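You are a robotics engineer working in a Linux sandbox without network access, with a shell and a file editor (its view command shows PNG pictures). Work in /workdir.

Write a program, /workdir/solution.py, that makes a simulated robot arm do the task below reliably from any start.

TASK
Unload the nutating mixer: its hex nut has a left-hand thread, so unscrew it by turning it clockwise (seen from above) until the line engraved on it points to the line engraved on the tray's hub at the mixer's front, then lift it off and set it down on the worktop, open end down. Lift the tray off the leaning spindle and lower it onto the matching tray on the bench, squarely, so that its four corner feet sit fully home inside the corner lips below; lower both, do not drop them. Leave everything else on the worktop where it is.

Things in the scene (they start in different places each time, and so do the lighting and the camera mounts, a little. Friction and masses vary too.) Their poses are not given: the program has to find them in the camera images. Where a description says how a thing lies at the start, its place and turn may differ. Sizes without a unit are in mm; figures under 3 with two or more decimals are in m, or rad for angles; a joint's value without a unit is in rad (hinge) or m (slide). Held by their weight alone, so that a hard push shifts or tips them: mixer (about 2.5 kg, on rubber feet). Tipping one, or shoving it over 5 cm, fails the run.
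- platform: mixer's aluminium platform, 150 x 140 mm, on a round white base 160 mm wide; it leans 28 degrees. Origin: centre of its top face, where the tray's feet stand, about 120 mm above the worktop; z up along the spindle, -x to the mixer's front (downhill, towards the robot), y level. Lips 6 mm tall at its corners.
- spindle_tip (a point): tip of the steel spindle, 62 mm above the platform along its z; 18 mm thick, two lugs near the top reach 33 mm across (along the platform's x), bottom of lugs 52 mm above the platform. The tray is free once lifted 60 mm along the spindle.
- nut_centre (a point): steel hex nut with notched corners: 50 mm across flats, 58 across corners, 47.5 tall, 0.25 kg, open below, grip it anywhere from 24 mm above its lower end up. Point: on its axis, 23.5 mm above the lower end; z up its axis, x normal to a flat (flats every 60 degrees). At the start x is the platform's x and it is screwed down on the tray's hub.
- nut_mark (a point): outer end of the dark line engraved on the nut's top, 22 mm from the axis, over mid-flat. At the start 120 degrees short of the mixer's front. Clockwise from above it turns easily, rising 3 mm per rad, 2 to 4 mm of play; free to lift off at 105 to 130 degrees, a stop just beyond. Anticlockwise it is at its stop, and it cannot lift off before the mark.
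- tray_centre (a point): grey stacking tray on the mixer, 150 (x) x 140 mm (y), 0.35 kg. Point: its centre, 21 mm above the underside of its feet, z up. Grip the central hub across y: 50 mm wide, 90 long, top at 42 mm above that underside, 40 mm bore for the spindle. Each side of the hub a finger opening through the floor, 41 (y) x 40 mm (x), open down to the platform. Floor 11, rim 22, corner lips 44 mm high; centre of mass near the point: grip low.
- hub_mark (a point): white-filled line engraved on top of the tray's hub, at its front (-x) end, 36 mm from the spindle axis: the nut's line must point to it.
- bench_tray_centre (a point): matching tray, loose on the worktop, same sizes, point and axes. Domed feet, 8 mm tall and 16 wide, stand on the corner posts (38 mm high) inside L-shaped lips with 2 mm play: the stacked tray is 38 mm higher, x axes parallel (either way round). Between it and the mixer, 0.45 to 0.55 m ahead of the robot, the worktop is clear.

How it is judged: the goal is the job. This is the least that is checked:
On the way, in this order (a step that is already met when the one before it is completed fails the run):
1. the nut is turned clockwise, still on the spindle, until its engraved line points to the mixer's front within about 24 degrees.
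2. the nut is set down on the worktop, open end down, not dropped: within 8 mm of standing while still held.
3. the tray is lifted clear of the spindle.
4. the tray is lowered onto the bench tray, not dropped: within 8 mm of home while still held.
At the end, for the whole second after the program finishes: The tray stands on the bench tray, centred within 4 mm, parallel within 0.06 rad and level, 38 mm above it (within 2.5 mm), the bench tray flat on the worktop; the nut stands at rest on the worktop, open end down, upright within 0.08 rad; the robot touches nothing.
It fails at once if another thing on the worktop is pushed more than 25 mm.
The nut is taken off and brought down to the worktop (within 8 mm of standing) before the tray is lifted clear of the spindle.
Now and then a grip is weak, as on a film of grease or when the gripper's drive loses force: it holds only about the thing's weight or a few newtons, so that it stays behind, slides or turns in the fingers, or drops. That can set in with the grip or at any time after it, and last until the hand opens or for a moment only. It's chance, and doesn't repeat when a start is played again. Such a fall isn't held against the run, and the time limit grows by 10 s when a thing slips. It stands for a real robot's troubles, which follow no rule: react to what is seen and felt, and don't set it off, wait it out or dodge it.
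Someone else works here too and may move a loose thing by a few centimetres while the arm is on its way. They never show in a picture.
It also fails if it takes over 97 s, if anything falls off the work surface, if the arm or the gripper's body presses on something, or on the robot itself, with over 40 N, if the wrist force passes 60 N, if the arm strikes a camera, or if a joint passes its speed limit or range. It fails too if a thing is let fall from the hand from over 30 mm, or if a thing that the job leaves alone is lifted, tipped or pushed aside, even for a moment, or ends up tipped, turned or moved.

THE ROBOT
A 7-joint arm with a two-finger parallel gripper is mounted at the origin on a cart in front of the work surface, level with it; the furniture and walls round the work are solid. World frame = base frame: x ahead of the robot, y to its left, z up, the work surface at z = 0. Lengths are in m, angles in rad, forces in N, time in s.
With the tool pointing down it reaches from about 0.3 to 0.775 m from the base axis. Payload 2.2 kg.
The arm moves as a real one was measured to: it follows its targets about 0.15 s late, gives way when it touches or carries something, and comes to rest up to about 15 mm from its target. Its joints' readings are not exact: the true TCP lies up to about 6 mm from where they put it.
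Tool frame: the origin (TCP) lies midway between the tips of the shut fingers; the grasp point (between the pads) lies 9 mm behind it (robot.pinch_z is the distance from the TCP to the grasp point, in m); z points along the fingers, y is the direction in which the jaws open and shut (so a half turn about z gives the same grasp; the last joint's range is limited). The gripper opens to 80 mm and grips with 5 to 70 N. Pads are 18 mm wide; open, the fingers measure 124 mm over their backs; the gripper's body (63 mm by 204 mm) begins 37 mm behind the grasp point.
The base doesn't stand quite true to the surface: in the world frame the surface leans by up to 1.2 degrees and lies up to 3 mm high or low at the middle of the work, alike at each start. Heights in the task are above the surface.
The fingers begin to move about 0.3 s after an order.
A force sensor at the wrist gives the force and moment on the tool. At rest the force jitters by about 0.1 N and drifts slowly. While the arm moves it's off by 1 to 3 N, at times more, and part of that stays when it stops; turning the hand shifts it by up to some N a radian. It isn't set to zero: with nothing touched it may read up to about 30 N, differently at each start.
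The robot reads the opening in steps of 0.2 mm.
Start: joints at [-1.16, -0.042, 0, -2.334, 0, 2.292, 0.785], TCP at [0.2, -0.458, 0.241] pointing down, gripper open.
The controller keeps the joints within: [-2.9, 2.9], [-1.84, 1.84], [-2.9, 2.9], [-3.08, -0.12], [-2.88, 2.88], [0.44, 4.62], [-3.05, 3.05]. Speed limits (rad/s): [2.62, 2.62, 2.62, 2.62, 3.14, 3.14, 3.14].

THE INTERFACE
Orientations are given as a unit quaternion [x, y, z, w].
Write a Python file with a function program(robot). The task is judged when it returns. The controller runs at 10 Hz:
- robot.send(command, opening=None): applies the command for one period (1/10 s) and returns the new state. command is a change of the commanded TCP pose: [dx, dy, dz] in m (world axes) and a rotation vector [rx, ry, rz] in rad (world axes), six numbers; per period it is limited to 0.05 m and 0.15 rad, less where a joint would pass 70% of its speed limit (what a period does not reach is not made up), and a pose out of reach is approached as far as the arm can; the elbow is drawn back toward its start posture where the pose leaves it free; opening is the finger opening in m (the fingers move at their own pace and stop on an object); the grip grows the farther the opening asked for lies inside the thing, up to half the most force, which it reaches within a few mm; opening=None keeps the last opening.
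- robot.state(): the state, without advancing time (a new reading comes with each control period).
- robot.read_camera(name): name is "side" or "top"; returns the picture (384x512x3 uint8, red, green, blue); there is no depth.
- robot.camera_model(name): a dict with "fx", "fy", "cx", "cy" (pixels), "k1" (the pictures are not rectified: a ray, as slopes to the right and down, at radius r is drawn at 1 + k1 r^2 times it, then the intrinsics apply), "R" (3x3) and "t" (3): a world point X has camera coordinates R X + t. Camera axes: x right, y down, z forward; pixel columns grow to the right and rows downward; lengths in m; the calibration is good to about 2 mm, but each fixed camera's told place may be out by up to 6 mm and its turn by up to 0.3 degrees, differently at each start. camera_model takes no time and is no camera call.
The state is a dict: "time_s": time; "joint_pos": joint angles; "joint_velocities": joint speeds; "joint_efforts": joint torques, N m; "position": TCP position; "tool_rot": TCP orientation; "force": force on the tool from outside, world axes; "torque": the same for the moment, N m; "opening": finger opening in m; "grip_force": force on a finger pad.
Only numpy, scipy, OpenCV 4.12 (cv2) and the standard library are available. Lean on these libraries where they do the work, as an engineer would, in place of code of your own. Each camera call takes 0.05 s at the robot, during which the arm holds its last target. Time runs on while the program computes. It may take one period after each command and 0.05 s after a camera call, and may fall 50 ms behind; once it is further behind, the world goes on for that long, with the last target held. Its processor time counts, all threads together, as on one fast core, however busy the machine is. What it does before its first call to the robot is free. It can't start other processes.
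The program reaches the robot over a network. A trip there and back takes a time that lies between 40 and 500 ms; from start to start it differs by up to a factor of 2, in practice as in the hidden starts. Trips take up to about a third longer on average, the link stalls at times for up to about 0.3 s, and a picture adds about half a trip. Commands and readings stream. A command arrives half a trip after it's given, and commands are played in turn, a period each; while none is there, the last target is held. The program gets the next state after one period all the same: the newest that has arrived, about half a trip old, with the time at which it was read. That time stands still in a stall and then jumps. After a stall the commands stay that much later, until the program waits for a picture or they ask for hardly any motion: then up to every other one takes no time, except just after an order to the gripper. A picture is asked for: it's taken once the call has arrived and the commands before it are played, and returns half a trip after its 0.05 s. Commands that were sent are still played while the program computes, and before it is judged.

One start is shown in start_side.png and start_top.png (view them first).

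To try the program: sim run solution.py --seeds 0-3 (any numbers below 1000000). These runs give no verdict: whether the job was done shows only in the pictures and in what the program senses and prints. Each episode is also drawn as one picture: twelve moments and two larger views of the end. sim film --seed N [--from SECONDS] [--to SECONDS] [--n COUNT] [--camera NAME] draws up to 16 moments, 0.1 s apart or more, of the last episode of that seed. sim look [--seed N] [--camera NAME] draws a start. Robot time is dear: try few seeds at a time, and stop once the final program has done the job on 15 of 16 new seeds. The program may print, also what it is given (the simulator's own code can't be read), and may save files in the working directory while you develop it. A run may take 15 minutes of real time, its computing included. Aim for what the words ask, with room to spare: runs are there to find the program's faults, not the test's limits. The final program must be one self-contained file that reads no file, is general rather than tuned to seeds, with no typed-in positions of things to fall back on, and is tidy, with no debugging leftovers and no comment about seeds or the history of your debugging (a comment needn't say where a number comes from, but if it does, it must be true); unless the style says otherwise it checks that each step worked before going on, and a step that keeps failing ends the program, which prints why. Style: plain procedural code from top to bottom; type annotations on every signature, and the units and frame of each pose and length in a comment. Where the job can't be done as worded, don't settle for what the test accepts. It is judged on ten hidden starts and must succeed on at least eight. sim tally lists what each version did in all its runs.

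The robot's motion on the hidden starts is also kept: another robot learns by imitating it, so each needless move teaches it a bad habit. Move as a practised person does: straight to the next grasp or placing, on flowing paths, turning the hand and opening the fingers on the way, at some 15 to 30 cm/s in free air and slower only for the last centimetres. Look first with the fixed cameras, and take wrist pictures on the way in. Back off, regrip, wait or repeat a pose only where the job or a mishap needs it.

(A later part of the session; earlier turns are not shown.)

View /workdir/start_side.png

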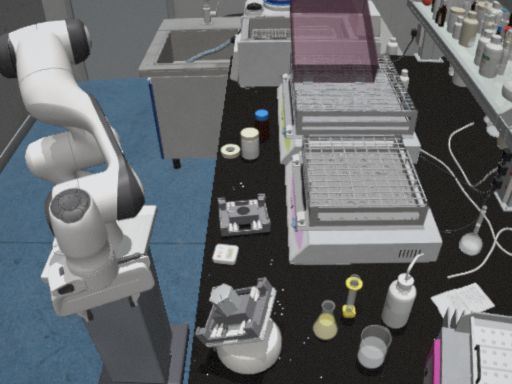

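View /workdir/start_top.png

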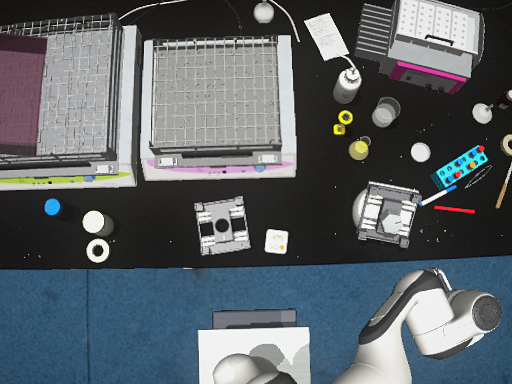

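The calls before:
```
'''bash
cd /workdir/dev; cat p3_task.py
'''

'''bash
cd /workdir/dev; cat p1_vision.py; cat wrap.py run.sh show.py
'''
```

```text

# ---------------------------------------------------------------- the scene

CLEAR_FROM, CLEAR_TO = 0.45, 0.55       # m, world x: the clear strip between mixer and bench tray
WORK_MIDDLE = (CLEAR_FROM + CLEAR_TO) / 2
MOST_SLOPE = np.tan(np.radians(1.2))    # of the worktop in the world frame
FREE_ANGLE = np.radians(120)            # rad, clockwise from the start to the nut's mark at the front


class GaveUp(Exception):
    """A step kept failing; the message says why."""


def on_worktop(scene: Record, x: float, y: float, yaw: float) -> Array:
    """Pose of a thing standing on the worktop at x, y (m, world), turned by yaw (rad)."""
    slope_x, slope_y = scene["slope"]
    height = scene["height"] + slope_x * (x - WORK_MIDDLE) + slope_y * y
    return shift(x, y, height) @ spin("x", slope_y) @ spin("y", -slope_x) @ spin("z", yaw)


def levelled(scene: Record, pose: Array) -> Array:
    """The pose with its position and heading kept and its z axis square to the worktop."""
    return make_pose(on_worktop(scene, 0, 0, heading(pose))[:3, :3], pose[:3, 3])


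def home_pose(scene: Record) -> Array:
    """Pose of the tray once it is stacked."""
    return scene["bench"] @ shift(z=STACK_HEIGHT)


def find_anywhere(views: list[Record], shape: Shape, lean: float, height: float, name: str) -> Record:
    """Fit of a thing whose origin is height (m) above the worktop, leaning (rad) to the robot."""
    for span in (30, 90):
        guesses = [shift(WORK_MIDDLE, y, height) @ spin("z", yaw) @ spin("y", -lean)
                   for yaw in np.radians(np.arange(-span, span + 1, 10)) for y in (-0.3, 0, 0.3)]
        score, from_top = search(views[:1], shape, guesses, (0.16, 0.16, 0), [], 0.004)
        side_score, from_side = search(views[1:], shape, [from_top], (0.016, 0, 0.02), [])
        if score + side_score > 0.8:
            return fit(views, shape, [from_top, from_side], [], (0.03, 0.03, 0.3))
    raise GaveUp(f"the {name} is not to be seen")


def survey(arm: Record) -> Record:
    """Find the mixer, the bench tray and the worktop's slope, and make the two cameras agree."""
    views = look(arm)
    bench = find_anywhere(views, TRAY, 0, 0, "bench tray")
    mixer = find_anywhere(views, LOADED_MIXER, LEAN, PLATFORM_HEIGHT, "loaded mixer")

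    # The slope shows in how both things lean and, sideways, in how their heights differ.
    upright = bench["poses"][0] + mixer["poses"][0] @ spin("y", LEAN)
    slope = -upright[:2, 2] / 2
    apart = np.subtract(*[triangulate(f, 0.004, f["poses"][0], (1, 1, 1))[:3, 3] for f in (mixer, bench)])
    slope[1] = (slope[1] + 9 * apart[1] * (apart[2] - PLATFORM_HEIGHT)) / (1 + 9 * apart[1] ** 2)
    scene = {"slope": slope * min(1, MOST_SLOPE / norm(slope)), "height": 0.0,  # m, at the middle
             "first_views": views,
             "turned": 0.0,         # rad, how far the nut is unscrewed
             "nut": None}           # the nut's pose once it stands on the worktop

    for name, found, height in (("bench", bench, 0.0), ("mixer", mixer, PLATFORM_HEIGHT)):
        guess = shift(z=height) @ on_worktop(scene, *found["poses"][0][:2, 3], 0)
        scene[name] = levelled(scene, triangulate(found, 0.004, guess, (1, 1, 0.003)))
    scene["mixer"] = scene["mixer"] @ spin("y", -LEAN)      # the platform's pose
    scene["height"] = scene["bench"][2, 3] - on_worktop(scene, *scene["bench"][:2, 3], 0)[2, 3]
    for camera, seen in zip(arm["cameras"].values(), bench["poses"]):
        shift_camera(camera, scene["bench"][:3, 3] - seen[:3, 3])
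    scene["hemmed_in"] = hemmed_in(views[0], scene["bench"])
    return scene


def tray_extent(pose: Array) -> Array:
    """Half the size (m) of a tray's outline along world x and y."""
    return np.abs(pose[:2, :2]) @ (0.075, 0.070)


def hemmed_in(top_view: Record, bench: Array) -> bool:
    """Whether something large stands close behind the bench tray, on the dark worktop."""
    half_x, half_y = tray_extent(bench)
    band = np.stack(np.meshgrid(half_x + np.linspace(0.01, 0.06, 12),
                                np.linspace(-1, 1, 50) * (half_y + 0.06), 0.03), -1)[:, :, 0]
    return bool((grey_at(top_view, bench[:3, 3] + band) > 170).mean() > 0.08)


def calibrate(arm: Record, scene: Record, felt: Array, seen: Array) -> Array:
    """Line the cameras up with the arm near the bench tray, from the poses at which the arm felt
    that it left a thing and at which they saw it; returns the seen pose, corrected."""
    offset = (felt[:3, 3] - seen[:3, 3]) * (1, 1, 0)        # m, world axes
    if norm(offset) > 0.015:        # too much for a calibration error: the thing has moved since
        return seen
    for camera in arm["cameras"].values():
        shift_camera(camera, offset)
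    scene["bench"] = shift(*offset) @ scene["bench"]
    return shift(*offset) @ seen


def follow_bench_tray(scene: Record, views: list[Record], hiders: list[Body], noticed: float) -> bool:
    """Update the bench tray's pose if it has moved more than noticed (m); False if it is not seen."""
    old = scene["bench"]
    guesses = [old @ spin("z", yaw) for yaw in (0, -0.17, 0.17)]
    score, pose = search(views, TRAY, guesses, (0.06, 0.06, 0), hiders)
    if score < 0.33:
        return False
    found = fit(views, TRAY, [pose] * len(views), hiders, (0.005, 0.005, 0.1), (1, 0.6))
    new = levelled(scene, triangulate(found, 0.0, old, (1, 1, 0.0002)))
    change = difference(new, old)
    if norm(change[:3]) > noticed or abs(change[5]) > 0.025:
        scene["bench"] = new
    return True


def find_standing_nut(scene: Record, views: list[Record], hiders: list[Body], near: Array,
                      reach: Sequence[float]) -> Optional[Array]:
    """Pose of the nut if it stands open end down within reach (m, world x and y) of a pose."""
    fresh = []      # what was there at the start is not the nut
    for view, first in zip(views, scene["first_views"]):
        changed = np.abs(blur(view["grey"] - first["grey"], 1)) > 20
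        fresh.append({**view, "contrast": view["contrast"] * cv2.dilate(np.uint8(changed), np.ones((9, 9)))})
    guesses = [on_worktop(scene, *near[:2, 3], yaw) for yaw in np.radians((0, 20, 40))]
    score, pose = search(fresh[:1], NUT, guesses, (*reach, 0), hiders)
    if score < 0.6:
        return None
    pose = on_worktop(scene, *pose[:2, 3], heading(pose))
    found = fit(views, NUT, [pose] * len(views), hiders, (0.001, 0.001, 0.3))
    return triangulate(found, 0.001, pose, (1, 1, 0.002)) if found["quality"][0] > 0.8 else None


def read_nut_mark(views: list[Record], mixer: Array) -> Optional[float]:
    """How far (rad) the nut on the spindle is turned, from its dark line; None if there is no line."""
    angles = np.radians(np.arange(-6, 136, 3))
    lines = np.stack(np.meshgrid(np.linspace(0.006, 0.02, 8), (-0.005, 0, 0.005), 0), -1)[:, :, 0]
    darkness = []
    for angle in angles:
        top = mixer @ shift(z=HUB_TOP + NUT_HEIGHT + THREAD_RISE * angle) @ spin("z", np.pi + FREE_ANGLE - angle)
        greys = [grey_at(view, carried(top, lines)) for view in views]
        darkness.append(np.mean([np.minimum(g[0], g[2]) - g[1] for g in greys]))
    return float(np.clip(angles[np.argmax(darkness)], 0, FREE_ANGLE)) if max(darkness) > 3 else None


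def find_nut_again(scene: Record, views: list[Record], hiders: list[Body]) -> None:
    """After a mishap: the nut stands on the worktop, or it is still on the spindle."""
    scene["nut"] = find_standing_nut(scene, views, hiders, shift(WORK_MIDDLE), (0.2, 0.55))
    guesses = [scene["mixer"] @ spin("y", LEAN) @ spin("z", a) @ spin("y", -LEAN) for a in (0, -0.15, 0.15)]
    shape = LOADED_MIXER if scene["nut"] is None else TRAY + PLATFORM
    starts = [search([view], shape, guesses, (0.05, 0.05, 0), hiders)[1] for view in views]
    found = fit(views, shape, [make_pose(starts[0][:3, :3], s[:3, 3]) for s in starts], hiders,
                (0.003, 0.003, 0.1))
    seen = triangulate(found, 0.001, scene["mixer"], (1, 1, 1))
    if norm(difference(seen, scene["mixer"])[:2]) > 0.014:
        scene["mixer"] = seen
    if scene["nut"] is None:
        scene["turned"] = read_nut_mark(views, seen)
        if scene["turned"] is None:
            raise GaveUp("the nut is neither on the spindle nor standing upright on the worktop")


def find_tray_again(scene: Record, views: list[Record], hiders: list[Body], last: Array) -> Array:
    """Pose of the tray that left the hand about the given pose: on the mixer, or wherever it fell."""
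    guesses = [scene["mixer"] @ spin("z", yaw) for yaw in np.radians(np.arange(-84, 90, 12))]
    back = search(views, TRAY, guesses, (0.03, 0.03, 0.03), hiders, 0.003)
    tips = [np.eye(4)] + [spin(axis, angle) for axis in "xy" for angle in (-0.45, -0.22, 0.22, 0.45)]
    guesses = [shift(z=0.03) @ on_worktop(scene, *last[:2, 3], heading(last) + yaw)
               for yaw in np.radians(np.arange(-90, 90, 12))]
    bench = scene["bench"][:3, 3]
    rough = search(views, TRAY, guesses, (0.15, 0.25, 0.035), hiders, 0.005, bench)[1]
    guesses = [rough @ spin("z", yaw) @ tip for yaw in (-0.15, 0, 0.15) for tip in tips]
    fallen = search(views, TRAY, guesses, (0.03, 0.03, 0.024), hiders, 0.003, bench)
    score, pose = back if back[0] > fallen[0] - 0.05 else fallen
    if score < 0.33:
        raise GaveUp("the tray cannot be found lying the right way up")
    found = fit(views, TRAY, [pose, pose], hiders, (0.15, 0.15, 0.15), (1.5, 1.5, 0.8, 0.6))
    return triangulate(found, 0.001, pose, (1, 1, 1))


def see_stacked_tray(scene: Record, views: list[Record], hiders: list[Body]) -> Array:
    """Pose of the tray that was just left on the bench tray."""
    pose = search(views, TRAY, [home_pose(scene)], (0.02, 0.02, 0.008), hiders)[1]
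    return triangulate(fit(views, TRAY, [pose, pose], hiders, (0.1, 0.1, 0.1)), 0.0, pose, (1, 1, 1))


def see_held_tray(arm: Record, side_view: Record, in_hand: Array) -> Array:
    """Pose of the tray in the hand (in_hand: as expected, TCP frame). The jaws fix its y; the side
    camera shows how it has slid or swung between them."""
    tcp, hiders = tcp_pose(arm), arm_bodies(arm)
    expected = tcp @ in_hand
    score, pose = search([side_view], TRAY, [expected], (0.014, 0, 0.022), hiders)
    pads = tcp @ shift(z=-arm["robot"].pinch_z)
    swung = [pads @ spin("y", a) @ np.linalg.inv(pads) @ expected
             for a in (-0.52, -0.39, -0.26, -0.13, 0.13, 0.26, 0.39, 0.52)]
    swung_score, swung_pose = search([side_view], TRAY, swung, (0.014, 0, 0.022), hiders)
    if swung_score > score + 0.05:
        pose = swung_pose
    found = fit([side_view], TRAY, [pose], hiders, (0.005, 0.08, 0.012), (1, 0.6, 0.6))
    return triangulate(found, 0.0, make_pose(pose[:3, :3], expected[:3, 3]), (0.01, 0.0007, 0.012))


# ---------------------------------------------------------------- the job

ATTEMPTS = 4
NUT_WEIGHT, TRAY_WEIGHT = 2.45, 3.4     # N
NUT_GRASP = shift(z=0.023) @ HAND_DOWN  # TCP in the nut's frame
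TRAY_GRASP = shift(z=0.022) @ HAND_DOWN     # TCP in the tray's frame: the palm clears the spindle
TRAY_IN_HAND = np.linalg.inv(TRAY_GRASP)    # the tray in the TCP frame
TRAY_SAG = 0.003                        # m, the tray rests this far downhill of the nut's axis
TRAVEL_HEIGHT = 0.12                    # m, world z of the TCP above the low things
HOVER = 0.07                            # m above home, where the side camera sees both trays


def at_height(pose: Array, z: float) -> Array:
    """The pose moved straight up or down to a height (m, world)."""
    return shift(z=z - pose[2, 3]) @ pose


def clear_of_mixer(scene: Record, corners: list[Array], height: float) -> list[Leg]:
    """Fast legs through the TCP poses that keep to a height (m, world) while near the mixer."""
    fractions, poses = np.linspace(0, 1, 21), [corners[0]]
    for start, end in zip(corners, corners[1:]):
        twist = difference(end, start)
        points = start[:2, 3] + np.outer(fractions, twist[:2])
        near = fractions[np.linalg.norm(points - scene["mixer"][:2, 3], axis=1) < 0.2]
        vias = [moved(start, twist * fraction) for fraction in (*near[:1], *near[-1:])]
        poses += [at_height(via, max(via[2, 3], height)) for via in vias]
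        if 1 not in near or end is corners[-1]:
            poses.append(end)
    return [(pose, FAST) for pose in poses]


def reach_for(arm: Record, scene: Record, grasp: Array, symmetry: float, opening: float,
              turn_to_come: float = 0.0) -> str:
    """Bring the open hand to a grasp (TCP pose), coming in along the fingers. The grasp is turned by
    a multiple of symmetry (rad) if the last joint lacks room for it, or for a clockwise turn to come
    (rad)."""
    start = arm["goals"][-1]
    local = np.linalg.inv(grasp) @ start        # the hand in the grasp's frame
    if norm(local[:2, 3]) < 0.02:
        return move(arm, [(grasp @ spin("z", symmetry * round(heading(local) / symmetry)), SLOW)], opening)
    if grasp[0, 0] < 0:
        grasp = grasp @ spin("z", np.pi)

    risen = at_height(start, max(start[2, 3], TRAVEL_HEIGHT))
    above = shift(z=0.04) @ grasp @ shift(z=-0.055)
    halfway = moved(risen, difference(above, risen) / 2)
    radius = 0.45 * (norm(risen[:2, 3]) + norm(above[:2, 3]))       # m: swing round the robot's base
    halfway[:2, 3] *= max(1, radius / norm(halfway[:2, 3]))
    joints = arm["joints"]
    for pose in plan(start, [(risen, FAST), (halfway, FAST), (above, FAST), (grasp, SLOW)]):
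        joints = predict_joints(joints, pose, arm["posture"])[0]
    extra = symmetry * np.clip(0, np.ceil((-LAST_JOINT_RANGE - joints[6]) / symmetry),
                               np.floor((LAST_JOINT_RANGE - 1.1 * turn_to_come - joints[6]) / symmetry))
    halfway = halfway @ spin("z", extra / 2)
    above, grasp = above @ spin("z", extra), grasp @ spin("z", extra)

    legs = clear_of_mixer(scene, [risen, halfway, above], scene["mixer"][2, 3] + 0.105)
    return move(arm, legs + [(grasp @ shift(z=-0.055), 0.2), (grasp @ shift(z=-0.03), BRISK),
                             (grasp, SLOW)], opening)


def stand_back(arm: Record) -> list[Record]:
    """Withdraw along the fingers, then towards the robot, out of both cameras' way, and look."""
    start = arm["goals"][-1]
    clear = start @ shift(z=-0.07)
    lookout = shift(0.31, np.clip(start[1, 3], -0.3, 0.3), 0.3) @ spin("z", heading(start)) @ HAND_DOWN
    lookout[:2, 3] *= max(1, 0.35 / norm(lookout[:2, 3]))
    if move(arm, [(start @ shift(z=-0.03), BRISK), (clear, FAST), (lookout, FAST)]) == BUMPED:
        raise GaveUp("the hand cannot withdraw")
    return look(arm)


def unscrew(arm: Record, scene: Record) -> bool:
    """Turn the gripped nut clockwise to its mark, yielding sideways to its axis and rising with the
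    thread. The axis as felt corrects the mixer's pose. False if the nut turns in the fingers."""
    mixer, goal = scene["mixer"], arm["goals"][-1]
    to_platform = np.linalg.inv(mixer)
    start = to_platform @ make_pose(goal[:3, :3], arm["state"]["position"])     # platform frame
    first, remaining = scene["turned"], FREE_ANGLE - scene["turned"]
    if remaining < 0.1:
        return True
    jaw_lines = []
    for turning in plan(np.eye(4), [(spin("z", remaining), FAST)]):
        now, angle = to_platform @ tcp_pose(arm), heading(turning)
        if abs(arm["state"]["opening"] - GRIP_WIDTH) > 0.003:
            scene["turned"] = max(scene["turned"] - 0.1, first)
            return False
        scene["turned"] = first - difference(now, start)[5]
        jaw_lines.append((*now[:2, 1], now[:2, 1] @ now[:2, 3]))
        give = 0.6 * (now[:2, 3] - start[:2, 3])
        arm["load"] = NUT_WEIGHT * angle / remaining
        step(arm, mixer @ shift(*give, THREAD_RISE * angle) @ start @ spin("z", angle))
    scene["turned"] = FREE_ANGLE

    # The axis lies midway between the jaws all the way round; the last rows keep it near the seen one.
    lines = np.vstack([jaw_lines, 0.7 * np.eye(2, 3)])
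    scene["mixer"] = mixer @ shift(*np.linalg.lstsq(lines[:, :2], lines[:, 2], rcond=None)[0])
    return True


def nut_place(scene: Record) -> Array:
    """TCP pose for setting the nut down on the clear strip. Near the bench tray and with the jaws
    set as for stacking, so that it serves to calibrate the cameras; turned if room is short."""
    mixer, bench = scene["mixer"], scene["bench"]
    gap = abs(bench[1, 3] - mixer[1, 3]) - tray_extent(mixer)[1] - tray_extent(bench)[1]    # m
    for yaw in (heading(bench), -0.6, -1.0):
        hand = 0.102 * abs(np.cos(yaw)) + 0.02 * abs(np.sin(yaw))       # m, half extents in world y
        fingers = max(0.055 * abs(np.cos(yaw)) + 0.012 * abs(np.sin(yaw)), 0.03)
        spare = gap - hand - fingers
        if spare > 0.04:
            break
    from_bench = tray_extent(bench)[1] + fingers + min(0.05, 0.6 * spare)
    y = bench[1, 3] + np.sign(mixer[1, 3] - bench[1, 3]) * from_bench
    return on_worktop(scene, WORK_MIDDLE - 0.01, y, yaw) @ NUT_GRASP


def carry_nut(arm: Record, scene: Record, nut: Array, off_spindle: bool) -> str:
    """Lift the gripped nut, now at the given pose, and lower it until it touches the worktop."""
    start, place = arm["goals"][-1], nut_place(scene)
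    off_centre = (np.linalg.inv(tcp_pose(arm)) @ nut)[0, 3]     # m, TCP frame, along the pads
    free = start @ shift(z=-0.035)
    lifted = at_height(free, max(free[2, 3] + 0.025, TRAVEL_HEIGHT))
    legs = [(start @ shift(z=-0.012), CREEP if off_spindle else SLOW), (free, 0.1)]
    legs += clear_of_mixer(scene, [lifted, at_height(place, TRAVEL_HEIGHT)], lifted[2, 3])
    legs += [(shift(z=0.016) @ place, 0.2), (shift(z=-0.03) @ place, 0.03)]
    arm["load"] = NUT_WEIGHT
    outcome = move(arm, legs, touch_below=place[2, 3] + 0.035 if off_spindle else place[2, 3] + 0.012)
    if outcome == TOUCHED:
        scene["nut"] = let_go(arm, AJAR) @ shift(x=off_centre) @ np.linalg.inv(NUT_GRASP)
    return outcome


def move_nut(arm: Record, scene: Record) -> str:
    """One attempt at taking the nut from where it is to its place. Ends TOUCHED if all goes well."""
    on_spindle = scene["nut"] is None
    if on_spindle:
        turned = scene["turned"]
        nut = scene["mixer"] @ shift(z=HUB_TOP + THREAD_RISE * turned) @ spin("z", -turned)
        outcome = reach_for(arm, scene, nut @ spin("z", np.pi / 6) @ NUT_GRASP, np.pi / 3, WIDE,
                            FREE_ANGLE - turned)
    else:       # of the three pairs of flats, the one that keeps the hand's ends off the mixer
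        nut = scene["nut"]
        grasps = [nut @ spin("z", yaw) @ NUT_GRASP for yaw in np.radians((30, 90, 150))]
        away = nut[:2, 3] - scene["mixer"][:2, 3]
        shun = away if norm(away) < 0.22 else np.array([1.0, 0.0])
        grasp = grasps[np.argmin([abs(g[:2, 1] @ shun) for g in grasps])]
        outcome = reach_for(arm, scene, grasp, np.pi, WIDE)
    if outcome != DONE:
        return outcome
    start_closing(arm)
    if not finish_closing(arm):
        return MISSED
    if on_spindle and not unscrew(arm, scene):
        return LOST
    return carry_nut(arm, scene, scene["mixer"] if on_spindle else nut, on_spindle)


def still_over(arm: Record, origin: Array, within: float) -> bool:
    """Whether the hand is still over a pose and no farther than within (m) along its z axis."""
    local = (np.linalg.inv(origin) @ tcp_pose(arm))[:3, 3]
    return norm(local[:2]) < 0.02 and local[2] < within


def grip_tray(arm: Record, scene: Record, tray: Array) -> tuple[bool, list[Record]]:
    """Take the tray at the given pose by its hub, looking round while the fingers close."""
    if reach_for(arm, scene, tray @ TRAY_GRASP, np.pi, AJAR) != DONE:
        return False, look(arm)
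    start_closing(arm)
    views = look(arm)
    return finish_closing(arm), views


def unload_nut(arm: Record, scene: Record) -> bool:
    """Unscrew the nut and stand it on the worktop. The check that it stands is made from the mixer,
    as the fingers close on the tray; returns whether they hold it."""
    for _ in range(ATTEMPTS):
        outcome = move_nut(arm, scene)
        if outcome == TOUCHED:
            felt = scene["nut"]
            holding, views = grip_tray(arm, scene, scene["mixer"] @ shift(x=-TRAY_SAG))
            hiders = arm_bodies(arm) + [(TRAY + PLATFORM, scene["mixer"])]
            seen = find_standing_nut(scene, views, hiders, felt, (0.05, 0.05))
            if seen is not None:
                follow_bench_tray(scene, views, hiders, 0.0015)
                scene["nut"] = calibrate(arm, scene, felt, seen)
                return holding
        print(f"Nut: {'not seen standing' if outcome == TOUCHED else 'the hand ' + outcome}.")
        if outcome == BUMPED and arm["load"] and not still_over(arm, scene["mixer"], 0.1):
            raise GaveUp("the way is blocked with the nut in the hand")
        let_go(arm, AJAR if outcome == TOUCHED else WIDE, 0.065)
        if outcome == LOST and scene["nut"] is None and still_over(arm, scene["mixer"], 0.115):
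            continue
        find_nut_again(scene, stand_back(arm), arm_bodies(arm))
        if outcome == TOUCHED and scene["nut"] is not None:
            return False
    raise GaveUp("the nut could not be set down")


def setback(pose: Array) -> Array:
    """Shift (m, world) towards the robot that keeps a tray within 2 cm of the clear strip's back."""
    return shift(x=min(0.0, CLEAR_TO + 0.02 - tray_extent(pose)[0] - pose[0, 3]))


def hover_pose(scene: Record) -> Array:
    """Tray pose above its home, set back if the bench tray is hemmed in."""
    hover = shift(z=HOVER) @ home_pose(scene)
    return setback(hover) @ hover if scene["hemmed_in"] else hover


def lift_tray(arm: Record, scene: Record, tray: Array) -> str:
    """Lift the gripped tray from the given pose and bring it to hover over the bench tray."""
    start = make_pose(arm["goals"][-1][:3, :3], arm["state"]["position"])
    hover = hover_pose(scene)
    if norm(tray[:3, 3] - scene["mixer"][:3, 3]) < 0.05:
        axis = scene["mixer"][:3, :3]
        # Slowly, with the bore centred, until the spindle's lugs are inside it.
        legs = [(shift(*axis @ (0.0015, 0, rise)) @ start, speed)
                for rise, speed in ((0.016, CREEP), (0.075, 0.1))]
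        legs.append((shift(z=0.025) @ legs[-1][0], BRISK))
    else:
        legs = [(shift(z=0.02) @ start, SLOW), (at_height(start, (hover @ TRAY_GRASP)[2, 3]), BRISK)]
    lifted, to_go = legs[-1][0], hover[1, 3] - start[1, 3]
    if abs(to_go) > 0.1:
        arrival = setback(hover) @ shift(0, -np.sign(to_go) * 0.05, 0.02) @ hover
        legs += clear_of_mixer(scene, [lifted, arrival @ TRAY_GRASP], lifted[2, 3])
    arm["load"] = TRAY_WEIGHT
    return move(arm, legs + [(hover @ TRAY_GRASP, BRISK)])


def lower_tray(arm: Record, scene: Record) -> str:
    """From the hover, measure both trays and lower the held one until it bears on the other.
    Ends TOUCHED, or LOST."""
    in_hand = TRAY_IN_HAND
    for _ in range(ATTEMPTS):
        step(arm, arm["goals"][-1], free=True)
        side_view = look(arm, ["side"])[0]
        tcp = tcp_pose(arm)
        tray = see_held_tray(arm, side_view, in_hand)
        in_hand = np.linalg.inv(tcp) @ tray
        if not follow_bench_tray(scene, [side_view], arm_bodies(arm) + [(TRAY, tray)], 0.003):
            if not follow_bench_tray(scene, stand_back(arm), arm_bodies(arm), 0.0015):
                raise GaveUp("the bench tray is no longer to be seen")
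        hand, home, hover = np.linalg.inv(in_hand), home_pose(scene), hover_pose(scene)

        error = difference(hover @ hand, tcp_pose(arm))
        if norm(error[:3]) < 0.05 and norm(error[3:]) < 0.1:
            # Where the bench tray is hemmed in, the tray goes down short of it and slides in low.
            short = shift(x=hover[0, 3] - home[0, 3])
            legs = [(short @ shift(z=0.045) @ home, 0.1), (short @ shift(z=0.014) @ home, 0.07),
                    (shift(z=0.013) @ home, 0.05), (shift(z=-0.025) @ home, 0.02)]
            outcome = move(arm, [(pose @ hand, speed) for pose, speed in legs],
                           touch_below=(home @ hand)[2, 3] + 0.03)
            if outcome == LOST or outcome == TOUCHED and difference(tcp_pose(arm) @ in_hand, home)[2] < 0.008:
                return outcome
            print("Tray: it did not come down onto the bench tray.")
            legs = [(short @ shift(z=0.004) @ tcp_pose(arm), SLOW), (hover @ hand, BRISK)]
        else:
            legs = [(hover @ hand, BRISK)]
        if move(arm, legs) == LOST:
            return LOST
    raise GaveUp("something keeps the tray from coming down onto the bench tray")


def is_home(scene: Record, tray: Array) -> bool:
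    """Whether a tray at this pose has all four feet inside the lips. A foot on a lip lifts and tips
    it; a few mm sideways only mean that the bench tray was nudged along."""
    error = difference(tray, home_pose(scene))
    return bool(norm(error[:2]) < 0.008 and abs(error[2]) < 0.0025 and norm(error[3:5]) < 0.03
                and abs(error[5]) < 0.06)


def stack_tray(arm: Record, scene: Record, holding: bool) -> None:
    """Take the tray off the spindle and stack it; holding tells whether its hub is gripped already."""
    tray = scene["mixer"] @ shift(x=-TRAY_SAG)
    for attempt in range(ATTEMPTS + 1):
        if attempt:
            holding = grip_tray(arm, scene, tray)[0]
        outcome = lift_tray(arm, scene, tray) if holding else MISSED
        if outcome == DONE:
            outcome = lower_tray(arm, scene)
        if outcome == TOUCHED:
            felt = let_go(arm, AJAR) @ TRAY_IN_HAND
            views, hiders = stand_back(arm), arm_bodies(arm)
            tray = see_stacked_tray(scene, views, hiders)
            if find_standing_nut(scene, views, hiders, scene["nut"], (0.08, 0.08)) is None:
                raise GaveUp("the nut is no longer seen standing")
            if is_home(scene, tray):
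                return
            print("Tray: it is not fully home.")
            tray = calibrate(arm, scene, felt, tray)
            continue

        print(f"Tray: the hand {outcome}.")
        stayed = outcome != MISSED and still_over(arm, tray, 0.065)
        if outcome == BUMPED:
            if not stayed:
                raise GaveUp("the way is blocked with the tray in the hand")
            move(arm, [(tray @ TRAY_GRASP, CREEP)], touch_below=np.inf)
        last = tcp_pose(arm) @ TRAY_IN_HAND
        let_go(arm, AJAR, 0.06)
        if not stayed:
            tray = find_tray_again(scene, stand_back(arm), arm_bodies(arm), last)
    raise GaveUp("the tray could not be stacked")


def program(robot: Any) -> None:
    arm = make_arm(robot)
    try:
        scene = survey(arm)
        holding = unload_nut(arm, scene)
        stack_tray(arm, scene, holding)
        print("Done: the nut stands on the worktop and the tray sits home on the bench tray.")
    except GaveUp as reason:
        print(f"Stopped: {reason}.")
```

```text
"""Unload the nutating mixer: unscrew its nut, set it down, and stack its tray on the bench tray.

Conventions: a pose is a 4x4 matrix, in the world (base) frame unless said otherwise. Lengths are
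in m, angles in rad, forces in N, times in s; only the shape models are written in mm. A tray's own
frame has its origin under its centre, level with the underside of its feet; the nut's is at the
centre of its open end.

Things are found by ray-casting their shapes and fitting the rendering to both fixed cameras.
"""
import itertools
from typing import Any, Iterable, Optional, Sequence

import cv2
import numpy as np
from scipy.interpolate import make_interp_spline
from scipy.spatial import ConvexHull
from scipy.spatial.transform import Rotation, Slerp

Array = np.ndarray
Record = dict[str, Any]
Shape = list[Record]            # convex solids, in the thing's own frame
Body = tuple[Shape, Array]      # a shape and its pose
Leg = tuple[Array, float]       # a TCP pose and the speed (m/s) at which to go there

cv2.setNumThreads(1)


# ---------------------------------------------------------------- poses

def make_pose(rotation: Array, position: Sequence[float]) -> Array:
    """Pose from a 3x3 rotation and a position (m), both in the same frame."""
    pose = np.eye(4)
    pose[:3, :3], pose[:3, 3] = rotation, position
    return pose


def shift(x: float = 0.0, y: float = 0.0, z: float = 0.0) -> Array:
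    """Pure translation (m): along world axes on the left of a pose, along its own on the right."""
    return make_pose(np.eye(3), (x, y, z))


def spin(axis: str, angle: float) -> Array:
    """Pure rotation (rad) about the x, y or z axis."""
    return make_pose(Rotation.from_euler(axis, angle).as_matrix(), (0, 0, 0))


def difference(goal: Array, start: Array) -> Array:
    """Twist from one pose to another: translation (m) and rotation vector (rad), world axes."""
    turn = Rotation.from_matrix(goal[:3, :3] @ start[:3, :3].T).as_rotvec()
    return np.r_[goal[:3, 3] - start[:3, 3], turn]


def moved(pose: Array, twist: Array) -> Array:
    """The pose after a twist (m, rad, world axes) about its own origin."""
    return make_pose(Rotation.from_rotvec(twist[3:]).as_matrix() @ pose[:3, :3],
                     pose[:3, 3] + twist[:3])


def heading(pose: Array) -> float:
    """Direction (rad) of the pose's x axis seen from above, anticlockwise from world x."""
    return float(np.arctan2(pose[1, 0], pose[0, 0]))


def angle_between(a: Array, b: Array) -> float:
    """Angle (rad) between two unit vectors."""
    return float(np.arccos(np.clip(a @ b, -1, 1)))


def carried(pose: Array, points: Array) -> Array:
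    """Points (m) given in the pose's own frame, in the frame the pose is given in."""
    return points @ pose[:3, :3].T + pose[:3, 3]


def norm(vector: Array) -> float:
    return float(np.linalg.norm(vector))


# ---------------------------------------------------------------- shapes (mm, own frames)

PLASTIC, TUBE, ALUMINIUM, STEEL, DARK = range(5)
ALBEDO = np.array([0.5, 0.9, 0.8, 0.65, 0.1])


def solid(corners_mm: Iterable[Sequence[float]], material: int) -> Record:
    """Convex hull of the corners; its points and planes are stored in m."""
    points = np.array(list(corners_mm), float) / 1000
    planes = np.unique(ConvexHull(points).equations.round(6), axis=0)
    return {"points": points, "planes": planes.astype(np.float32), "material": material}


def box(x: Sequence[float], y: Sequence[float], z: Sequence[float], material: int) -> Record:
    """Box between two bounds (mm) on each axis."""
    return solid(itertools.product(x, y, z), material)


def ring(radius: float, count: int) -> Array:
    """Corners of a regular polygon with a flat facing +x, in the unit of the radius."""
    angles = (np.arange(count) + 0.5) * 2 * np.pi / count
    return radius * np.c_[np.cos(angles), np.sin(angles)]


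def prism(outline: Iterable[Sequence[float]], z: Sequence[float], material: int) -> Record:
    """Convex outline (mm) drawn out between two heights (mm)."""
    return solid([(x, y, height) for x, y in outline for height in z], material)


def tray_shape() -> Shape:
    """Floor, rim, corner posts and lips, the eight white tubes, and the hub round its bore."""
    shape = []
    for s in (-1, 1):
        shape += [box((s * 20, s * 75), (-70, 70), (8, 11), PLASTIC),
                  box((s * 71, s * 75), (-70, 70), (8, 22), PLASTIC),
                  box((-75, 75), (s * 66, s * 70), (8, 22), PLASTIC)]
    for sx, sy in itertools.product((-1, 1), repeat=2):
        post_x, post_y = (sx * 52.5, sx * 75), (sy * 47.5, sy * 70)
        shape += [box(post_x, post_y, (8, 38), PLASTIC),
                  box((sx * 71.5, sx * 75), post_y, (38, 44), PLASTIC),
                  box(post_x, (sy * 66.5, sy * 70), (38, 44), PLASTIC)]
        shape += [solid([(sx * x + a, sy * y, 17.5 + b)
                         for y, radius in ((25, 1.7), (39, 5.8), (66, 6.4))
                         for a, b in ring(radius, 8)], TUBE) for x in (30, 44)]
    angles = np.radians(np.arange(0, 361, 30))
    spokes = np.c_[np.cos(angles), np.sin(angles)]
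    outer = spokes / np.abs(spokes / (45, 25)).max(axis=1, keepdims=True)
    return shape + [prism([*(20.4 * spokes[i:i + 2]), *outer[i:i + 2]], (8, 42), PLASTIC)
                    for i in range(12)]


def placed(shape: Shape, pose: Array) -> Shape:
    """The shape as a part of another thing, at a pose (m) in that thing's frame."""
    return [{"points": carried(pose, part["points"]), "material": part["material"],
             "planes": (part["planes"] @ np.linalg.inv(pose)).astype(np.float32)} for part in shape]


LEAN = np.radians(28)           # rad, spindle from the worktop's normal
PLATFORM_HEIGHT = 0.120         # m, platform's centre above the worktop
HUB_TOP = 0.042                 # m, tray frame
NUT_HEIGHT = 0.0475             # m
THREAD_RISE = 0.003             # m per rad
STACK_HEIGHT = 0.038            # m, stacked tray above the bench tray

TRAY = tray_shape()
NUT = [prism(ring(28.9, 6), (0, 47.5), STEEL), prism(ring(19, 12), (-0.3, 0), DARK)]
PLATFORM = [box((-76, 76), (-70, 70), (-6, 0), ALUMINIUM)]
LOADED_MIXER = TRAY + PLATFORM + placed(NUT[:1], shift(z=HUB_TOP))

# Generous hulls of the arm's last links, to mask what they hide: hand (TCP frame), links 7 to 5.
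HAND = [box((-26, 26), (-104, 104), (-80, -44), DARK), box((-33, 33), (-102, 102), (-125, -80), DARK),
        prism(ring(50, 10), (-280, -110), DARK)]
LINK_HULLS = {5: [solid([(x + dx, y, z) for x, y in ring(56, 10) for dx in (0, 88) for z in (-55, 55)]
                        + [(88 + x, 88, z) for x, z in ring(50, 10)], DARK)],
              4: [solid([(x, y, z) for x, z in ring(60, 10) for y in (0, 130)]
                        + [(x, y, -260) for x, y in ring(65, 10)], DARK),
                  prism(ring(68, 10), (-440, -240), DARK)]}


# ---------------------------------------------------------------- rendering

def make_camera(model: Record) -> Record:
    """The camera model with its centre "eye" (m, world) added."""
    rotation, t = np.asarray(model["R"]), np.asarray(model["t"])
    return {**model, "R": rotation, "t": t, "eye": -rotation.T @ t}


def project(camera: Record, points: Array) -> Array:
    """Pixels (column, row) of points (m, world)."""
    local = points @ camera["R"].T + camera["t"]
    slope = local[..., :2] / local[..., 2:]
    slope = slope * (1 + camera["k1"] * (slope * slope).sum(-1, keepdims=True))
    return slope * (camera["fx"], camera["fy"]) + (camera["cx"], camera["cy"])


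def pixel_rays(camera: Record, columns: Array, rows: Array) -> Array:
    """Ray directions (world axes, unit depth) through a grid of pixels."""
    x, y = np.meshgrid(np.float32((columns - camera["cx"]) / camera["fx"]),
                       np.float32((rows - camera["cy"]) / camera["fy"]))
    bend, scale = np.float32(camera["k1"]) * (x * x + y * y), np.ones_like(x)
    for _ in range(5):
        scale = 1 / (1 + bend * scale * scale)
    return np.dstack([x * scale, y * scale, np.ones_like(x)]) @ np.float32(camera["R"])


def corner_pixels(camera: Record, body: Body) -> Array:
    shape, pose = body
    return project(camera, carried(pose, np.vstack([part["points"] for part in shape])))


def render(camera: Record, bodies: list[Body], margin: int, fine: int) -> Record:
    """Ray-cast the bodies in a window round the first one, with fine x fine rays to a pixel.

    "face" indexes, for each ray, the rows of "faces": normal (own frame), material, body number.
    Row 0 is the background. "depth" is in m, "low" and "high" are the window's corner pixels.
    """
    outline = corner_pixels(camera, bodies[0])
    low = np.clip(np.floor(outline.min(0)) - margin, 0, (504, 376)).astype(int)
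    high = np.clip(np.ceil(outline.max(0)) + margin, low + 8, (512, 384)).astype(int)
    size = (high - low) * fine
    rays = pixel_rays(camera, *[(np.arange(n) + 0.5) / fine - 0.5 + a for n, a in zip(size, low)])
    depth = np.full(size[::-1], np.inf, np.float32)
    face = np.zeros(size[::-1], np.int32)
    faces = [(0, 0, 0, -1, -1)]
    for number, (shape, pose) in enumerate(bodies):
        eye = np.float32(pose[:3, :3].T @ (camera["eye"] - pose[:3, 3]))
        local_rays = np.ascontiguousarray((rays @ np.float32(pose[:3, :3])).transpose(2, 0, 1))
        pixels = (corner_pixels(camera, (shape, pose)) - low + 0.5) * fine
        starts = np.cumsum([0] + [len(part["points"]) for part in shape[:-1]])
        lows = np.clip(np.minimum.reduceat(pixels, starts) - 2, 0, size).astype(int)
        highs = np.clip(np.maximum.reduceat(pixels, starts) + 3, 0, size).astype(int)
        for part, (x0, y0), (x1, y1) in zip(shape, lows, highs):
            if x1 <= x0 or y1 <= y0:
                continue
            normals = part["planes"][:, :3]
            offsets = normals @ eye + part["planes"][:, 3]
            front = offsets > 0
            nearness = -(normals / offsets[:, None]) @ local_rays[:, y0:y1, x0:x1].reshape(3, -1)
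            enter, leave = nearness[front].min(0), nearness[~front].max(0).clip(1e-3)
            patch = depth[y0:y1, x0:x1]
            hit = (enter > leave) & (enter > 1 / patch.ravel())
            mask = hit.reshape(patch.shape)
            patch[mask] = 1 / enter[hit]
            face[y0:y1, x0:x1][mask] = len(faces) + nearness[front][:, hit].argmin(0)
            faces += [(*normal, part["material"], number) for normal in normals[front].tolist()]
    return {"face": face, "faces": np.array(faces, np.float32), "depth": depth, "rays": rays,
            "low": low, "high": high}


def blur(image: Array, sigma: float) -> Array:
    return cv2.GaussianBlur(image, (0, 0), sigma).reshape(image.shape)


def halve(image: Array) -> Array:
    small = cv2.resize(image, None, fx=0.5, fy=0.5, interpolation=cv2.INTER_AREA)
    return small.reshape(small.shape[:2] + image.shape[2:])


def local_contrast(image: Array) -> Array:
    """Fine detail scaled to an even strength, so that light and shade hardly matter."""
    detail = blur(image, 0.9) - blur(image, 3.5)
    return detail / np.sqrt(blur(detail * detail, 4) + 25)


def make_view(camera: Record, picture: Array) -> Record:
    """A picture prepared for matching; the square root evens out the effect of shadows."""
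    grey = np.sqrt(255 * cv2.cvtColor(np.float32(picture), cv2.COLOR_RGB2GRAY))
    return {**camera, "grey": grey, "contrast": local_contrast(grey)}


# ---------------------------------------------------------------- finding things

def match_scores(view: Record, body: Body, hiders: list[Body], positions: Array) -> tuple[Array, float]:
    """Correlation of the body's look with the picture at each position (m, world), and its weight."""
    pose = body[1]
    drawn = render(view, [body], 3, 1)
    faces = drawn["faces"]
    shade = ALBEDO[faces[:, 3].astype(int)] * (0.5 + 0.5 * (faces[:, :3] @ pose[2, :3]).clip(0))
    grey = np.float32(255 * np.sqrt(np.where(faces[:, 3] < 0, 0.1, shade)))[drawn["face"]]
    shown = np.float32(drawn["face"] > 0)
    if hiders:
        with_hiders = render(view, [body] + hiders, 3, 1)
        shown = np.float32(with_hiders["faces"][with_hiders["face"], 4] == 0)
    template = local_contrast(grey) * blur(shown, 1)
    corners = project(view, positions) - project(view, pose[:3, 3]) + drawn["low"]
    origin = np.floor(corners.min(0))
    size = (np.ceil(corners.max(0)) - origin + drawn["high"] - drawn["low"] + 1).astype(int)
    area = cv2.warpAffine(view["contrast"], np.float32(np.c_[np.eye(2), -origin]), size)
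    column, row = np.round(corners - origin).astype(int).T
    return cv2.matchTemplate(area, template, cv2.TM_CCORR)[row, column], float((template ** 2).sum())


def search(views: list[Record], shape: Shape, guesses: list[Array], reach: Sequence[float],
           hiders: list[Body], step: float = 0.002, taken: Optional[Array] = None) -> tuple[float, Array]:
    """Best score (about 1 for a full match) and pose within reach (m, world axes) of any guess, on
    a grid of the given step (m). Places next to the taken position (m, world) are passed over."""
    axes = [np.arange(-round(r / step), round(r / step) + 1) * step for r in reach]
    offsets = np.stack(np.meshgrid(*axes), -1).reshape(-1, 3)
    best_score, best_pose = -np.inf, guesses[0]
    for guess in guesses:
        positions = guess[:3, 3] + offsets
        if taken is not None:
            positions = positions[np.linalg.norm(positions - taken, axis=1) > 0.025]
        sums, weights = zip(*[match_scores(v, (shape, guess), hiders, positions) for v in views])
        scores = sum(sums) / (sum(weights) + 10)
        if scores.max() > best_score:
            best_score, best_pose = scores.max(), make_pose(guess[:3, :3], positions[scores.argmax()])
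    return float(best_score), best_pose


def make_patch(view: Record, body: Body, hiders: list[Body], sigma: float) -> Record:
    """Linear model of the pixels on and round a body, blurred by sigma pixels.

    "shades": how much of each pixel each material and facing covers (their greys are unknown).
    "flow": pixel motion per rad of turn (world axes) and per m along "across" the line of sight.
    """
    drawn = render(view, [body] + hiders, 7, 2)
    faces, (low, high) = drawn["faces"], (drawn["low"], drawn["high"])
    facing = np.c_[faces[:, :3].clip(0), (-faces[:, :3]).clip(0)] ** 2
    columns = np.float32(np.column_stack([faces[:, 3] < 0] + [
        facing * ((faces[:, 3:4] == m) & (faces[:, 4:] == 0)) for m in range(len(ALBEDO))]))
    cover = halve(columns[:, columns.any(0)][drawn["face"]])
    owner = faces[drawn["face"], 4]

    own_depth = np.where(owner == 0, drawn["depth"], np.float32(9))
    near, wide = [cv2.erode(own_depth, np.ones((n, n), np.uint8))[::2, ::2]
                  for n in (5, 7 + 2 * int(4 * sigma))]
    depth = np.where(near < 9, near, wide)
    used = (depth < 9) & (blur(halve(np.float32(owner > 0)), sigma + 0.6) < 0.05)

    grey = view["grey"][low[1]:high[1], low[0]:high[0]]
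    outside = np.float32(blur(cover[..., 0].copy(), sigma + 0.7) > 0.98)
    backdrop = (blur(outside * grey, 2) + 1e-3 * np.percentile(grey, 10)) / (blur(outside, 2) + 1e-3)
    shades = blur(cover, np.hypot(sigma, 0.4))[used].astype(float)

    origin = body[1][:3, 3]
    points = view["eye"] + drawn["rays"][::2, ::2][used] * depth[used, None]
    across = np.linalg.svd((origin - view["eye"])[None])[2][1:]
    motions = [np.cross(axis, points - origin) for axis in np.eye(3)] + list(across)
    pixels = project(view, points)
    smooth = blur(view["grey"], sigma)
    return {"used": used, "pixels": np.argwhere(used)[:, ::-1] + low, "across": across,
            "shades": np.c_[shades, shades[:, 0] * backdrop[used] / 100],
            "flow": np.stack([project(view, points + 1e-4 * m) - pixels for m in motions], -1) / 1e-4,
            "image": np.dstack([smooth, cv2.Sobel(smooth, -1, 1, 0, ksize=1, scale=0.5),
                                cv2.Sobel(smooth, -1, 0, 1, ksize=1, scale=0.5)]),
            "weights": np.ones(used.sum()), "sigma": sigma, "quality": 0.0,
            "information": np.zeros((5, 5))}


def spread(patch: Record, values: Array, sigma: float) -> Array:
    """Values at the patch's pixels, blurred over their neighbours."""
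    image = np.zeros(patch["used"].shape + values.shape[1:], np.float32)
    image[patch["used"]] = values
    return blur(image, sigma)[patch["used"]]


def patch_gradient(patch: Record, change: Array) -> Array:
    """Gradient of the robust misfit after a change (3 turns, 2 shifts); updates the patch's weights."""
    if len(patch["pixels"]) < 60:
        return np.zeros(5)
    where = np.float32(patch["pixels"] + patch["flow"] @ change)[None]
    seen = cv2.remap(patch["image"], where, None, cv2.INTER_LINEAR, borderMode=cv2.BORDER_REPLICATE)[0]
    terms = np.c_[seen[:, 0], np.einsum("nk,nkj->nj", seen[:, 1:], patch["flow"])]
    shades, weights = patch["shades"], patch["weights"][:, None]
    normal = (shades * weights).T @ shades + 0.01 * np.eye(shades.shape[1])
    terms -= shades @ np.linalg.solve(normal, (shades * weights).T @ terms)
    grey_error = terms[:, 0]

    terms = np.c_[terms, seen[:, 0]]
    local = spread(patch, np.c_[terms * weights, weights], 4 * max(patch["sigma"], 1))
    terms -= local[:, :-1] / local[:, -1:]
    error, jacobian, detail = terms[:, 0], terms[:, 1:6], terms[:, 6]
    noise = 1.48 * np.median(np.abs(error)) + 1
    misfit = np.maximum(error ** 2, spread(patch, error ** 2, 1.5))
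    patch["weights"] = 1 / (1 + misfit / (2 * noise) ** 2) / (1 + (grey_error / 40) ** 2)
    weighted = jacobian * (patch["weights"] / (20 * noise ** 2))[:, None]   # 20 pixels err alike
    patch["information"] = weighted.T @ jacobian
    patch["quality"] = float(1 - np.median(np.abs(error)) / (np.median(np.abs(detail)) + 1e-6))
    return weighted.T @ error


def fit(views: list[Record], shape: Shape, poses: list[Array], hiders: list[Body],
        turn_doubt: Sequence[float], sigmas: Sequence[float] = (1.5, 0.8, 0.6)) -> Record:
    """Refine a thing's pose by Gauss-Newton steps, from one starting pose for each view.

    The views share the rotation, trusted at first to turn_doubt (rad) about each world axis; each
    has a position of its own, as their calibrations disagree. Returns for each view its "poses",
    the position's "information" (3x3, 1/m^2, world axes) and the "quality" (1 is a perfect match).
    """
    first, count = poses[0], 3 + 2 * len(views)
    slots = [np.r_[0:3, 3 + 2 * k, 4 + 2 * k] for k in range(len(views))]
    prior = np.diag(np.r_[turn_doubt, np.full(count - 3, 0.03)] ** -2.0)
    for sigma in sigmas:
        patches = [make_patch(v, (shape, p), hiders, sigma) for v, p in zip(views, poses)]
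        so_far = np.r_[difference(poses[0], first)[3:], np.zeros(count - 3)]
        change = np.zeros(count)
        for _ in range(5):
            hessian, gradient = prior.copy(), prior @ (so_far + change)
            for patch, slot in zip(patches, slots):
                gradient[slot] += patch_gradient(patch, change[slot])
                hessian[np.ix_(slot, slot)] += patch["information"]
            change -= np.linalg.solve(hessian, gradient)
        poses = [moved(pose, np.r_[change[slot[3:]] @ patch["across"], change[:3]])
                 for pose, patch, slot in zip(poses, patches, slots)]
    covariance = np.linalg.inv(hessian)
    blocks = [covariance[np.ix_(slot[3:], slot[3:])] + 0.0004 ** 2 * np.eye(2) for slot in slots]
    return {"poses": poses, "quality": [patch["quality"] for patch in patches],
            "information": [patch["across"].T @ np.linalg.inv(block) @ patch["across"]
                            for patch, block in zip(patches, blocks)]}


def triangulate(found: Record, camera_doubt: float, guess: Array, doubt: Sequence[float]) -> Array:
    """One pose from a fit's lines of sight, each camera placed to camera_doubt (m), and from the
    position of a guessed pose, which is trusted to doubt (m) along each of the guess's own axes."""
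    total = guess[:3, :3] @ np.diag(np.asarray(doubt, float) ** -2) @ guess[:3, :3].T
    pull = total @ guess[:3, 3]
    for pose, information in zip(found["poses"], found["information"]):
        weight = information @ np.linalg.inv(np.eye(3) + camera_doubt ** 2 * information)
        total, pull = total + weight, pull + weight @ pose[:3, 3]
    return make_pose(found["poses"][0][:3, :3], np.linalg.solve(total, pull))


def grey_at(view: Record, points: Array) -> Array:
    """Grey level (0 to 255) at a 2-D array of points (m, world)."""
    return cv2.remap(view["grey"], np.float32(project(view, points)), None, cv2.INTER_LINEAR)


import pickle as _pk, traceback as _tb, sys as _sys, os as _os
_LOG={'log':[],'pics':[],'notes':[],'tag':''}
_T=[0]
def _spy(name,show):
    f=globals()[name]
    def g(*a,**k):
        r=f(*a,**k);s=show(r,*a)
        if s is not None: print('%.1f'%_T[0],name,*s)
        return r
    globals()[name]=g
def _sv(r,arm):
    _LOG['notes'].append((0,dict(M=r['mixer'].copy(),B=r['bench'].copy(),scene=dict(r,first_views=None),cams={k:dict(v) for k,v in arm['cameras'].items()})))
    return 'M',r['mixer'][:3,3]*1e3,'B',r['bench'][:3,3]*1e3,round(np.degrees(heading(r['bench']))),'slope',r['slope']*1e3,'hem',r['hemmed_in']
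_spy('survey',_sv)
_spy('calibrate',lambda r,arm,sc,f,s:((f-s)[:3,3]*1e3,))
_spy('see_held_tray',lambda r,arm,v,ih:(difference(r,tcp_pose(arm)@ih)*1e3,))
_spy('is_home',lambda r,sc,t:(r,difference(t,home_pose(sc))*1e3))
_spy('find_tray_again',lambda r,*a:(r[:3,3]*1e3,Rotation.from_matrix(r[:3,:3]).as_euler('ZYX',degrees=True)))
_spy('find_nut_again',lambda r,sc,*a:(sc['turned'],None if sc['nut'] is None else sc['nut'][:3,3]*1e3))
_spy('move',lambda r,arm,legs,*a:None if r==DONE else (r,'z over end %.1f'%((arm['state']['position'][2]-legs[-1][0][2,3])*1e3),(arm['state']['position']-legs[-1][0][:3,3])[:2]*1e3,felt_force(arm)))
class _Spy:
    def __init__(s,r): s.r=r;s.pinch_z=r.pinch_z;s.k=None
    def state(s): return s.r.state()
    def camera_model(s,n):
        m=s.r.camera_model(n);_LOG[n]=m;return m
    def read_camera(s,n):
        p=s.r.read_camera(n);_LOG['pics'].append((len(_LOG['log']),n,p,s.r.state()));return p
    def send(s,c,o=None):
        f=_sys._getframe(1);L=f.f_locals;names=[]
        while f and f.f_code.co_name not in('program',): 
            if f.f_code.co_name not in('step','move','g','give_way'): names.append(f.f_code.co_name)
            f=f.f_back
        if '_fault' in globals(): c,o=_fault(names[0],L['arm'],c,o)
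        st=s.r.send(c,o);_T[0]=st['time_s'];_LOG['log'].append(dict(tag=names[0],cmd=np.array(c),o=o,s=st,goal=L['goal'],trim=L['arm']['trim'].copy(),load=L['arm']['load'],free=L['free'],q=L['joints'],zero=L['arm']['zero']));return st
_program=program
def program(robot):
    np.set_printoptions(precision=1,suppress=True,linewidth=200)
    try: _program(_Spy(robot))
    except BaseException: _tb.print_exc(file=_sys.stdout)
    key=int(abs(_LOG['top']['t'][0]*1e9));print('KEY',key)
    _pk.dump(_LOG,open(f'/workdir/dev/r_{key}.pkl','wb'))
#!/bin/bash
# usage: run.sh source seeds
cd /workdir; cat $1 dev/wrap.py > dev/logged.py; sim run dev/logged.py --seeds $2 > dev/last.log; 
python3 - <<'P'
import re,os
t=open('/workdir/dev/last.log').read()
os.makedirs('/workdir/dev/runs',exist_ok=True)
for blk in re.split(r'(?m)^(?=seed \d+:)',t):
    m=re.match(r'seed (\d+):',blk);k=re.search(r'KEY (\d+)',blk)
    if m and k: os.rename(f'/workdir/dev/r_{k[1]}.pkl',f'/workdir/dev/runs/{m[1]}.pkl')
print(re.sub(r'(?m)^ *(KEY.*|printed:)\n','',t).replace('(forces smoothed over 0.04 s; joint_speed as a share of its limit)',''))
P
import pickle,sys,numpy as np
exec(open('p1_vision.py').read());exec(open('p2_arm.py').read())
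np.set_printoptions(precision=1,suppress=True,linewidth=220,floatmode='fixed')
d=pickle.load(open(f'runs/{sys.argv[1]}.pkl','rb'));t0,t1,n=float(sys.argv[2]),float(sys.argv[3]),int(sys.argv[4])
f0=d['log'][0]['s']['force'];R=np.eye(4)
if len(sys.argv)>5: R=np.linalg.inv([k['M'] for i,k in d['notes'] if 'M' in k][0])
for i,l in enumerate(d['log']):
    s=l['s']
    if t0<=s['time_s']<=t1 and i%n==0:
        T=make_pose(Rotation.from_quat(s['tool_rot']).as_matrix(),s['position'])
        print(l['tag'][:8],'%.1f'%s['time_s'],(R@l['goal'])[:3,3]*1e3,(R@T)[:3,3]*1e3,np.degrees(difference(T,l['goal'])[3:]),'F',R[:3,:3]@(s['force']-f0),'%.1f %.0f'%(s['opening']*1e3,s['grip_force']),'tr',l['trim'][:3]*1e3,*((s['joint_pos'],l['q']) if 0 or len(sys.argv)==5 else ()))
```

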